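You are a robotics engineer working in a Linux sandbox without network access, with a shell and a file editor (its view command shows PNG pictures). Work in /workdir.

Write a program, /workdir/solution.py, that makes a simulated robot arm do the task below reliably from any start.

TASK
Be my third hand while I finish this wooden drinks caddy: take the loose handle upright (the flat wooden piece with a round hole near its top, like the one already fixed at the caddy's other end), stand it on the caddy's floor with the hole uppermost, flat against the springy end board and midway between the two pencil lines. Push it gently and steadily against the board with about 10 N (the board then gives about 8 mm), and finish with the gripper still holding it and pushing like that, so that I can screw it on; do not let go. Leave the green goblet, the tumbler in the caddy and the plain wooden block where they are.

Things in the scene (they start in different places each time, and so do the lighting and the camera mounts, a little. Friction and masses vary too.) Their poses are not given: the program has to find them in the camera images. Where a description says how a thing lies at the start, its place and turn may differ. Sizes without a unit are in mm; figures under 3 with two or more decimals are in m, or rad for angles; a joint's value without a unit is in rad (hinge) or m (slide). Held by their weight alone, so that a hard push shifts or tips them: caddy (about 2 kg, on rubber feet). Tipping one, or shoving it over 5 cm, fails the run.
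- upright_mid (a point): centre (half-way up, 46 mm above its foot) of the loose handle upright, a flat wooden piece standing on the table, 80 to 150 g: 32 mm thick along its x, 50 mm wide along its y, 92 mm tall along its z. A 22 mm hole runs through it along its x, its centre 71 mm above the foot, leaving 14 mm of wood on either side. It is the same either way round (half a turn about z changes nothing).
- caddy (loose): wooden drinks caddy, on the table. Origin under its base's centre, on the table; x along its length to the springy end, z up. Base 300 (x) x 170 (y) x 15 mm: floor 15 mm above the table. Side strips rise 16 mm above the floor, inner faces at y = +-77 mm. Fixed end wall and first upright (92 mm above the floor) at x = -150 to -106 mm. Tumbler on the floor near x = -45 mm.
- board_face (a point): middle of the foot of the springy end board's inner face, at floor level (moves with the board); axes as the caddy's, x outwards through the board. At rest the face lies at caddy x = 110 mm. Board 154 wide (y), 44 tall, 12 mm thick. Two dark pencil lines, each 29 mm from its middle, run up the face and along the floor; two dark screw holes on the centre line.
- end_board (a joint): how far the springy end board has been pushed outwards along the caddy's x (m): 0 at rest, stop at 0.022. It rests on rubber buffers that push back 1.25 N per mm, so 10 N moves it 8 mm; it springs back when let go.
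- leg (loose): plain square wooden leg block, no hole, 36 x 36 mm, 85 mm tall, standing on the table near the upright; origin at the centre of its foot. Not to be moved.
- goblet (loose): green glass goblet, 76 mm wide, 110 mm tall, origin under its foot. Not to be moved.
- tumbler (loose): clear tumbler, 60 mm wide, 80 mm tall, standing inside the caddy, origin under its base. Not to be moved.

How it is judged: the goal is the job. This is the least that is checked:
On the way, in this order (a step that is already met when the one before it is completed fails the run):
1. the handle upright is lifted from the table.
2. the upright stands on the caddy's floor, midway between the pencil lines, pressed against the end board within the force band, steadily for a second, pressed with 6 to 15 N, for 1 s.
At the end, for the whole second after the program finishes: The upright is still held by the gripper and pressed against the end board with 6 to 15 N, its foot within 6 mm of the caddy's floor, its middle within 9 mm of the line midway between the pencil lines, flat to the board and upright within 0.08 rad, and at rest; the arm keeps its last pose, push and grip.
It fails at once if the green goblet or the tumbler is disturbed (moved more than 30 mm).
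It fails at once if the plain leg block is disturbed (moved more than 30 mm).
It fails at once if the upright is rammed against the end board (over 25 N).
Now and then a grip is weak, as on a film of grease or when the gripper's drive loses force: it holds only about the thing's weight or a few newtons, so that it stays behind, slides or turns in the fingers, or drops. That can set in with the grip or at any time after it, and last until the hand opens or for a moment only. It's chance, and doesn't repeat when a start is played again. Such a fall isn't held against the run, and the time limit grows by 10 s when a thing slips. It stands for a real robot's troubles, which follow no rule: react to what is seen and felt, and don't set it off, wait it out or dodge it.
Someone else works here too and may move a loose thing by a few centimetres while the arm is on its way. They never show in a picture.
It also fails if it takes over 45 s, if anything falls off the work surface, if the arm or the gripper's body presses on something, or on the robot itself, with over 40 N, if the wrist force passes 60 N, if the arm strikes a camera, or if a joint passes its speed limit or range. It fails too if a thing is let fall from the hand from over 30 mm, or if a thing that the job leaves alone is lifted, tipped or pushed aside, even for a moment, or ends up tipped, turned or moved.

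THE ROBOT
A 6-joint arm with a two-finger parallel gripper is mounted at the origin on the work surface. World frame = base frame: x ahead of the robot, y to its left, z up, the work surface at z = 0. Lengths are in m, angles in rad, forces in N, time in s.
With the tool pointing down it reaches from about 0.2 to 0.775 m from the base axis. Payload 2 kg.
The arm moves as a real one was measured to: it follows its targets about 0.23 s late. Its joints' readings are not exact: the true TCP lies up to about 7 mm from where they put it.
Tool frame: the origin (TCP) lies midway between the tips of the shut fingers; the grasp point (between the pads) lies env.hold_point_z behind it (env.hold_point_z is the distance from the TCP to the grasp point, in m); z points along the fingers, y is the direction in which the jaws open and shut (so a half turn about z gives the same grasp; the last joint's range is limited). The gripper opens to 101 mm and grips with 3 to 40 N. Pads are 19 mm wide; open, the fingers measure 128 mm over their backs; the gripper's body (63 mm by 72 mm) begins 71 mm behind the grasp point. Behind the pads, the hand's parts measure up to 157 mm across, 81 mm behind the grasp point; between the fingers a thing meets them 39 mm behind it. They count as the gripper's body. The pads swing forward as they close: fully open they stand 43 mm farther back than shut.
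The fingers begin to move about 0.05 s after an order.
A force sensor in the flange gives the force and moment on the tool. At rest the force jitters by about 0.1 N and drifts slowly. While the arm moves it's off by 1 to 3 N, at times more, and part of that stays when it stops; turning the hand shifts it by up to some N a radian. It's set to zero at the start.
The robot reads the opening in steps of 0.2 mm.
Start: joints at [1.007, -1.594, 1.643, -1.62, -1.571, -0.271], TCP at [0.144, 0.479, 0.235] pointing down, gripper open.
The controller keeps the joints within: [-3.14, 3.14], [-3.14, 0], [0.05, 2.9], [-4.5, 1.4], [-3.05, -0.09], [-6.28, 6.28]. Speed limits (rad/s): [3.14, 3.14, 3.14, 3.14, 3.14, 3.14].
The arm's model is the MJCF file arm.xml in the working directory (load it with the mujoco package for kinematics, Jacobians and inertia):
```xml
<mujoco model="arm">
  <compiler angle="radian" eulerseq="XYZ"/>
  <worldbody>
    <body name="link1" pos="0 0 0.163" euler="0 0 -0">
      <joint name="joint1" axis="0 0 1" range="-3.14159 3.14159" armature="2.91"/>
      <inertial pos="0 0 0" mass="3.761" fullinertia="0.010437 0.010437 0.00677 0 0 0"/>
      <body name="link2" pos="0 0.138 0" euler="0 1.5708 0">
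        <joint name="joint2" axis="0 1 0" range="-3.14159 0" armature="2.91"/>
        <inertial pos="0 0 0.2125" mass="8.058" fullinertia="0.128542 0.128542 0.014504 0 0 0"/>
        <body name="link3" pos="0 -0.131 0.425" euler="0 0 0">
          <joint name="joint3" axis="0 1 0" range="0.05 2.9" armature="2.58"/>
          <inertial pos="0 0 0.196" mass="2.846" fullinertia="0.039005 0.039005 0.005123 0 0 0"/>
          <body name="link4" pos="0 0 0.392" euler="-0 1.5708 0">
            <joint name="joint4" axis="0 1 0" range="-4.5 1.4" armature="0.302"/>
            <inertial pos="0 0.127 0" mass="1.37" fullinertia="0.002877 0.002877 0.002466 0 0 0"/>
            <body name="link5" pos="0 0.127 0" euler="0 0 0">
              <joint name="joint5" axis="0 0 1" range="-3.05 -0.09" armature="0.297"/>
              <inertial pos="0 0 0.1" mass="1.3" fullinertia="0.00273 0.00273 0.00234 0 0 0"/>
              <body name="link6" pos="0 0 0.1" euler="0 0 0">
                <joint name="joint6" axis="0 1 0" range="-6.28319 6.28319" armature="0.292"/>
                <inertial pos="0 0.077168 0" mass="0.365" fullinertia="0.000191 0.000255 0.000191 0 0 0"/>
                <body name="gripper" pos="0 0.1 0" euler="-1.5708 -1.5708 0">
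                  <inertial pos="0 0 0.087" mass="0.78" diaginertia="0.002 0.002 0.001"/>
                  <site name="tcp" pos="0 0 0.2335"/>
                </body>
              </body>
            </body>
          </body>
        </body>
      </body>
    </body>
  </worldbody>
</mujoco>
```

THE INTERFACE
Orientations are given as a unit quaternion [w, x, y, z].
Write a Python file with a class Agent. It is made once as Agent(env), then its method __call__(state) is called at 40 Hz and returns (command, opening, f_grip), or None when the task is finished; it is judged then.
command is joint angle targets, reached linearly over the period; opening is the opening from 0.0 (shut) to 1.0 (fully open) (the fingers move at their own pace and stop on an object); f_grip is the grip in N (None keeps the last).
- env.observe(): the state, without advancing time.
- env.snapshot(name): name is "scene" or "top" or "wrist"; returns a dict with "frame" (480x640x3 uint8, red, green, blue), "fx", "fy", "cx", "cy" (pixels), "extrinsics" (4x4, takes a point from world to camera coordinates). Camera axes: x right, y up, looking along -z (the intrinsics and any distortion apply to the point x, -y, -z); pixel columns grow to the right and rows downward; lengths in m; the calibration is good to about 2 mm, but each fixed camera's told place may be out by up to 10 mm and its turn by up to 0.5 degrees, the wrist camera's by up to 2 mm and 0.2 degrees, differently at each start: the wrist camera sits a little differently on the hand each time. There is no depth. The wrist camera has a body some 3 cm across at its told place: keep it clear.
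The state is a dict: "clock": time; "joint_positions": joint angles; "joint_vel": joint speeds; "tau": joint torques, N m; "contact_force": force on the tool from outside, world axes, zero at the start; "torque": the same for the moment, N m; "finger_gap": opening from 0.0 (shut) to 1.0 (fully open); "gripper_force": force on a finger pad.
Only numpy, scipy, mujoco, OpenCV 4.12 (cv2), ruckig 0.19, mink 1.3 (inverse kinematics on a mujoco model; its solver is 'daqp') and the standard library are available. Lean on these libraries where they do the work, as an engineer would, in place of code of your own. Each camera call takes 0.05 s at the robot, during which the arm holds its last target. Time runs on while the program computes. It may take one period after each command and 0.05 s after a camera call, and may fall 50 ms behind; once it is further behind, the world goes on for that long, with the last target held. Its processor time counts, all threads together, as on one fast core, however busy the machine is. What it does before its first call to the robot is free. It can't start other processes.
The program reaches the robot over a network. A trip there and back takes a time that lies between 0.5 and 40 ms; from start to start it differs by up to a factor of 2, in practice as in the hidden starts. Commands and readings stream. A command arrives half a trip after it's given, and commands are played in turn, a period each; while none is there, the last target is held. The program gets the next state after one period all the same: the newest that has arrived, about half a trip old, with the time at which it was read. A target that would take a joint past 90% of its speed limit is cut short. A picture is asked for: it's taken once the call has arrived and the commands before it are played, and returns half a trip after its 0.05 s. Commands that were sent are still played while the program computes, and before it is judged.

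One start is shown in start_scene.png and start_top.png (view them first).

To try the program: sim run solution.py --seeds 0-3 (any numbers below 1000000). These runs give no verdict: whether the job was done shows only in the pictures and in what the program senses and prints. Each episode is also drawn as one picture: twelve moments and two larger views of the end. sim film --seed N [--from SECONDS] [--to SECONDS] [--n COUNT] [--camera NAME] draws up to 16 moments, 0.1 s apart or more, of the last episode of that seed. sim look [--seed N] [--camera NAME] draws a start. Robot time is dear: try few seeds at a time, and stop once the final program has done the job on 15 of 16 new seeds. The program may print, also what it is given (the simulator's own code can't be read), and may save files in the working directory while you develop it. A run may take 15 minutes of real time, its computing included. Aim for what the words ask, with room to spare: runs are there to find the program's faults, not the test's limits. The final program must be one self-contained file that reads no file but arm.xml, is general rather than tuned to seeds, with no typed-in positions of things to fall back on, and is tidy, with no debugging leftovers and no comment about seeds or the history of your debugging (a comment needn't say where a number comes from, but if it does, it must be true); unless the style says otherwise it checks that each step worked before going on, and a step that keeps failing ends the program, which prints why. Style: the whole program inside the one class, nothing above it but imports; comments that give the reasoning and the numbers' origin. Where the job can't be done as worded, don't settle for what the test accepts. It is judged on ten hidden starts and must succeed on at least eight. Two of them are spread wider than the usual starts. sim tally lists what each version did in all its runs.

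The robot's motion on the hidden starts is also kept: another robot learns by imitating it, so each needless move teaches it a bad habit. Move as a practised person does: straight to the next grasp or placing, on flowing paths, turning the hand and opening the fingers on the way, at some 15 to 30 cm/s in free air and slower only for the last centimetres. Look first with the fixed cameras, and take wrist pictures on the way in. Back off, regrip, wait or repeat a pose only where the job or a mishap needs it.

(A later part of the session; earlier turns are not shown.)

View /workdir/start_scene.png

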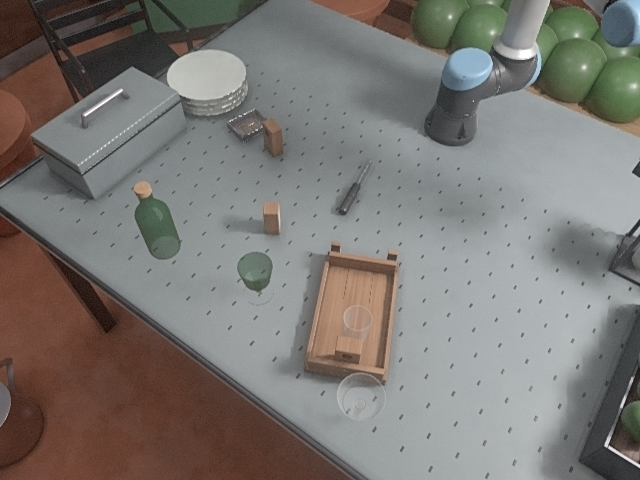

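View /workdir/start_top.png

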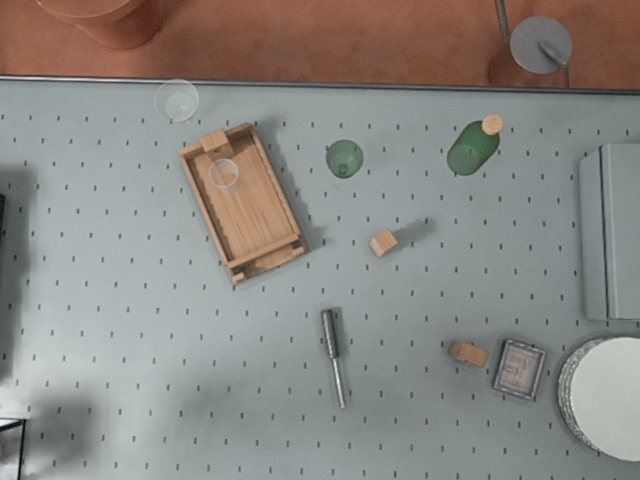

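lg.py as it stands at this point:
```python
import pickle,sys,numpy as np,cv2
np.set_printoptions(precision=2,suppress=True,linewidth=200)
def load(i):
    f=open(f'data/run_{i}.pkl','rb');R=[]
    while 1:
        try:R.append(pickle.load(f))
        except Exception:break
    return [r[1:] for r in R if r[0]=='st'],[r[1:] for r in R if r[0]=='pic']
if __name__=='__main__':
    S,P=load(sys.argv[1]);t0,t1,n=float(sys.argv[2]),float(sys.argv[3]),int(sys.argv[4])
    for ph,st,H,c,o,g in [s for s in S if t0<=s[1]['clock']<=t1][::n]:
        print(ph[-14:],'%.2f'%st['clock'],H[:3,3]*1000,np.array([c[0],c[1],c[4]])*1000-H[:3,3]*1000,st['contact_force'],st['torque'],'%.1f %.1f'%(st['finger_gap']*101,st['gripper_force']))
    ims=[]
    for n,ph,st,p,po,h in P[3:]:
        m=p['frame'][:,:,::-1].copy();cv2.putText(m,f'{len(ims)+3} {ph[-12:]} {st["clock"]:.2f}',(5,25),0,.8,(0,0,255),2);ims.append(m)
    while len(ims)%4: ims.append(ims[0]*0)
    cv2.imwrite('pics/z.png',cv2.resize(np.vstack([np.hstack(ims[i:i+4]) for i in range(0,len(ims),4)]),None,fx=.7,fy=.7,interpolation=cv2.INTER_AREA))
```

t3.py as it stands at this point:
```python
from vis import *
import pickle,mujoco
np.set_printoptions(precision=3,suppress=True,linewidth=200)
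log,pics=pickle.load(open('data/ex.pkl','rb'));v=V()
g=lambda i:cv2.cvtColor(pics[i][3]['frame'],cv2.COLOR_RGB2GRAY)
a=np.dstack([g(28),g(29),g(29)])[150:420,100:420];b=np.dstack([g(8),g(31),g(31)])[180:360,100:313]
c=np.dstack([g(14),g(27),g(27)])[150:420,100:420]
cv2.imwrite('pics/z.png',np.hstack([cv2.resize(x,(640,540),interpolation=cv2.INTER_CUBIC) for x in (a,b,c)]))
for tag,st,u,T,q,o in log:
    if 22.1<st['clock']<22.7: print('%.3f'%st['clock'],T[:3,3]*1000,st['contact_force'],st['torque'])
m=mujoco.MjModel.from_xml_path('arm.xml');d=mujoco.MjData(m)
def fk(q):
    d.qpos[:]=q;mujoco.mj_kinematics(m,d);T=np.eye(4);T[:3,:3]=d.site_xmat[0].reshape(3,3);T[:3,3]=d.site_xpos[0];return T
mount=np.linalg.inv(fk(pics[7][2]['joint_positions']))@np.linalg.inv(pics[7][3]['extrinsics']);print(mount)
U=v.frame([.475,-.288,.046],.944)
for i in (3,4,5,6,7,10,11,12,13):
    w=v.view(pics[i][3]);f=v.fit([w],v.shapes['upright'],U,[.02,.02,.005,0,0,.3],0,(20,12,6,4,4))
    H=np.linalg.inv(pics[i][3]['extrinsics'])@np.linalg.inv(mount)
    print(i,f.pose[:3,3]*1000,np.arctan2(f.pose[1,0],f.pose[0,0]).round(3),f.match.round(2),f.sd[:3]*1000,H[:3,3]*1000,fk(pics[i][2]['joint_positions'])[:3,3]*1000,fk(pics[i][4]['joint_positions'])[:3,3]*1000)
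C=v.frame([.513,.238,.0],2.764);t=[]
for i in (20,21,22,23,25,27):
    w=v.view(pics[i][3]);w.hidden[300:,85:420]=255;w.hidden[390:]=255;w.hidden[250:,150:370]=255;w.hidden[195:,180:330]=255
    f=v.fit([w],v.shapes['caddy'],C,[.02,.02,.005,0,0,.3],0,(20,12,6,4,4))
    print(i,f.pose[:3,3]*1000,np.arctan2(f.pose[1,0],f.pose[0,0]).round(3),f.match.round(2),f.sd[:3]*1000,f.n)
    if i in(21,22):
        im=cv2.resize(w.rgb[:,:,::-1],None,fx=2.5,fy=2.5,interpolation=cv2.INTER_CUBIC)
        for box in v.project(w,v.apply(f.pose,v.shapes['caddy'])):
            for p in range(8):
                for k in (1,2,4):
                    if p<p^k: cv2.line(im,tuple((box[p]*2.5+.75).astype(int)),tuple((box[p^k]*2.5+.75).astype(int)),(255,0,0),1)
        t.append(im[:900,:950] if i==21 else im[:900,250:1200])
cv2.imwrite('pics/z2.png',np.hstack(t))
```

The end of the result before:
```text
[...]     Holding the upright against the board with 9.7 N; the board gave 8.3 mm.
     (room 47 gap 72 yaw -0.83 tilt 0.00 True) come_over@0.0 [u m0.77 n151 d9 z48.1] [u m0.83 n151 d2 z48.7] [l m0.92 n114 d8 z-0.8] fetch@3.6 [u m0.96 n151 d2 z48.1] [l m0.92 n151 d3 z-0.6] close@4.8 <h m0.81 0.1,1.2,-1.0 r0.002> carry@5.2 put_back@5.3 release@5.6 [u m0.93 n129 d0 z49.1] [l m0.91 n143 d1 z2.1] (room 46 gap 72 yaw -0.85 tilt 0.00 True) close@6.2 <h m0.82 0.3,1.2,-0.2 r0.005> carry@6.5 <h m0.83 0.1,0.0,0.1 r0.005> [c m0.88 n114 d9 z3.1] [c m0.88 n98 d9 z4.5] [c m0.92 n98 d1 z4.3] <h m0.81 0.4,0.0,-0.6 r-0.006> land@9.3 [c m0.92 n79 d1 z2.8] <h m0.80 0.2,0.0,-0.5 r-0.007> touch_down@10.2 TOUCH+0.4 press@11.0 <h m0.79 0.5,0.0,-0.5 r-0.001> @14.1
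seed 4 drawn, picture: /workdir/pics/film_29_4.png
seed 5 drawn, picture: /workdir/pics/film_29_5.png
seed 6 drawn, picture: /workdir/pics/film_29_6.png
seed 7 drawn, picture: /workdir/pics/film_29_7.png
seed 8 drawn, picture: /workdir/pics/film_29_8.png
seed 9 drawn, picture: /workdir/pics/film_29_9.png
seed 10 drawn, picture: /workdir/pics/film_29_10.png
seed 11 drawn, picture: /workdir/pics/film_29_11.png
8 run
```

```bash
cd /workdir; cat > pf.py <<'E'
from lg import *
ids=sys.argv[1:];im=np.full((300*len(ids),1800,3),255,np.uint8)
for r,i in enumerate(ids):
    S,P=load(i);C=P[-1][4]['caddy'];out=C[:3,0];ax=np.cross([0,0,1],out)
    segs=[];prev=''
    for k,s in enumerate(S):
        if s[0]=='press':
            if prev!='press':segs.append([])
            segs[-1].append(s)
        prev=s[0]
    for f in range(0,13,2): cv2.line(im,(0,r*300+280-f*22),(1800,r*300+280-f*22),(220,220,220));cv2.putText(im,str(f),(0,r*300+280-f*22),0,.4,(0,0,0))
    cv2.putText(im,i,(30,r*300+15),0,.5,(0,0,0))
    for j,g in enumerate(segs[:3]):
        x=np.array([s[2][:3,3]@out for s in g]);M=np.array([s[1]['torque']@ax for s in g]);F=np.array([s[1]['contact_force'] for s in g])
        k0=min(22,len(g)-1) if j==0 else 14
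        for y,c in (((M-M[k0])/.342,(200,0,0)),(-(F-F[k0])@out,(0,160,0)),((F-F[k0])[:,2]/2+5,(0,0,255))):
            cv2.polylines(im,[np.c_[j*600+30+(x-x[0])*1000*20,r*300+280-y*22].astype(np.int32)],False,c)
cv2.imwrite('pics/z2.png',im)
E
python pf.py 246319606 248662969 249780954 246335005 251387497; python lg.py 248662969 10.7 12.3 2
```

View /workdir/pics/z2.png

```text
press 10.70 [513.13 104.94  68.4 ] [-5.22 -1.3   0.12] [-2.01 -2.11 -2.19] [-0.01 -0.02  0.05] 49.4 42.4
press 10.75 [512.16 104.72  68.39] [-5.22 -1.32  0.12] [-2.13 -2.42 -1.89] [-0.   -0.02  0.06] 49.4 42.4
press 10.80 [511.25 104.49  68.42] [-5.27 -1.33  0.1 ] [-1.05 -2.23 -2.26] [ 0.08 -0.38  0.08] 49.4 42.4
press 10.85 [510.41 104.28  68.48] [-5.39 -1.36  0.04] [-0.12 -1.84 -1.76] [ 0.16 -0.72  0.09] 49.4 42.4
press 10.90 [509.57 104.06  68.53] [-5.5  -1.38 -0.01] [ 1.1  -1.72 -2.35] [ 0.25 -1.03  0.11] 49.4 42.4
press 10.95 [508.73 103.85  68.59] [-5.51 -1.4  -0.08] [ 1.99 -1.32 -2.48] [ 0.33 -1.35  0.1 ] 49.4 42.4
press 11.00 [507.89 103.64  68.65] [-5.04 -1.38 -0.13] [ 2.93 -0.96 -3.23] [ 0.41 -1.69  0.09] 49.4 42.4
press 11.05 [507.05 103.42  68.69] [-4.23 -1.19 -0.18] [ 3.74 -0.8  -3.64] [ 0.5  -2.02  0.11] 49.4 42.4
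press 11.10 [506.24 103.22  68.75] [-3.49 -1.   -0.23] [ 4.43 -0.54 -3.24] [ 0.61 -2.33  0.11] 49.4 42.4
press 11.15 [505.55 103.02  68.8 ] [-2.86 -0.82 -0.29] [ 4.61 -0.35 -3.67] [ 0.7  -2.58  0.11] 49.4 42.3
press 11.20 [505.01 102.87  68.84] [-2.35 -0.68 -0.33] [ 5.41 -0.47 -3.48] [ 0.76 -2.63  0.09] 49.4 42.3
press 11.25 [504.52 102.73  68.84] [-2.08 -0.61 -0.32] [ 4.69 -0.59 -3.04] [ 0.68 -2.34  0.09] 49.4 42.3
press 11.30 [504.13 102.62  68.83] [-2.43 -0.64 -0.31] [ 3.87 -0.65 -2.16] [ 0.63 -2.16  0.09] 49.4 42.3
press 11.35 [503.88 102.54  68.83] [-3.09 -0.72 -0.32] [ 4.18 -0.27 -2.75] [ 0.68 -2.26  0.08] 49.4 42.3
press 11.40 [503.68 102.48  68.84] [-3.32 -0.78 -0.32] [ 4.72 -0.42 -2.61] [ 0.71 -2.35  0.08] 49.4 42.3
press 11.45 [503.38 102.41  68.83] [-3.   -0.77 -0.31] [ 4.97 -0.16 -2.96] [ 0.74 -2.49  0.09] 49.4 42.3
press 11.50 [502.98 102.31  68.85] [-2.62 -0.69 -0.33] [ 5.54 -0.54 -3.22] [ 0.73 -2.67  0.08] 49.4 42.4
press 11.55 [502.52 102.2   68.84] [-2.29 -0.61 -0.33] [ 5.34 -0.69 -3.46] [ 0.68 -2.56  0.08] 49.4 42.4
press 11.60 [502.07 102.09  68.83] [-2.3  -0.58 -0.33] [ 4.1  -1.18 -2.85] [ 0.61 -2.27  0.08] 49.4 42.3
press 11.65 [501.72 101.99  68.81] [-2.37 -0.26 -0.65] [ 4.01 -1.06 -2.81] [ 0.61 -2.21  0.07] 49.4 42.3
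press 11.70 [501.5  101.93  68.83] [-1.78  0.2  -0.81] [ 4.5  -0.8  -3.33] [ 0.65 -2.32  0.07] 49.4 42.3
press 11.75 [501.25 101.88  68.82] [ 0.08  0.64 -0.81] [ 4.61 -0.84 -3.31] [ 0.64 -2.43  0.08] 49.4 42.3
press 11.80 [501.04 101.85  68.79] [ 2.61  1.06 -0.78] [ 4.78 -0.81 -2.34] [ 0.5  -2.51  0.08] 49.4 42.3
press 11.85 [500.98 101.94  68.77] [ 5.09  1.37 -0.75] [ 4.71 -1.54 -1.52] [ 0.36 -2.5   0.09] 49.4 42.4
press 11.90 [501.28 102.04  68.73] [ 7.22  1.66 -0.72] [ 4.24 -2.21 -0.85] [ 0.27 -2.34  0.09] 49.4 42.5
press 11.95 [501.99 102.26  68.66] [ 8.9   1.83 -0.65] [ 3.79 -1.88 -1.22] [ 0.28 -2.01  0.09] 49.4 42.5
press 12.00 [503.08 102.57  68.55] [ 9.74  1.92 -0.53] [ 2.35 -1.95 -0.41] [ 0.31 -1.53  0.09] 49.4 42.5
press 12.05 [504.43 102.9   68.35] [ 9.24  1.96 -0.34] [ 0.03 -2.13 -1.62] [ 0.27 -0.95  0.07] 49.4 42.5
press 12.10 [506.03 103.23  68.17] [ 7.76  1.75 -0.16] [-1.99 -1.82 -1.78] [ 0.14 -0.38  0.07] 49.4 42.5
press 12.15 [507.7  103.55  68.03] [ 6.09  1.43 -0.01] [-2.62 -1.55 -2.31] [-0.01 -0.02  0.05] 49.4 42.5
press 12.20 [509.35 103.89  67.98] [4.44 1.09 0.03] [-2.35 -2.28 -1.87] [ 0.   -0.05  0.05] 49.4 42.5
press 12.25 [510.69 104.2   67.95] [3.1  0.78 0.06] [-1.75 -2.44 -2.68] [-0.01 -0.07  0.05] 49.4 42.5
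press 12.30 [511.67 104.44  67.92] [2.12 0.54 0.09] [-2.36 -2.13 -1.11] [-0.01 -0.01  0.06] 49.4 42.5
```

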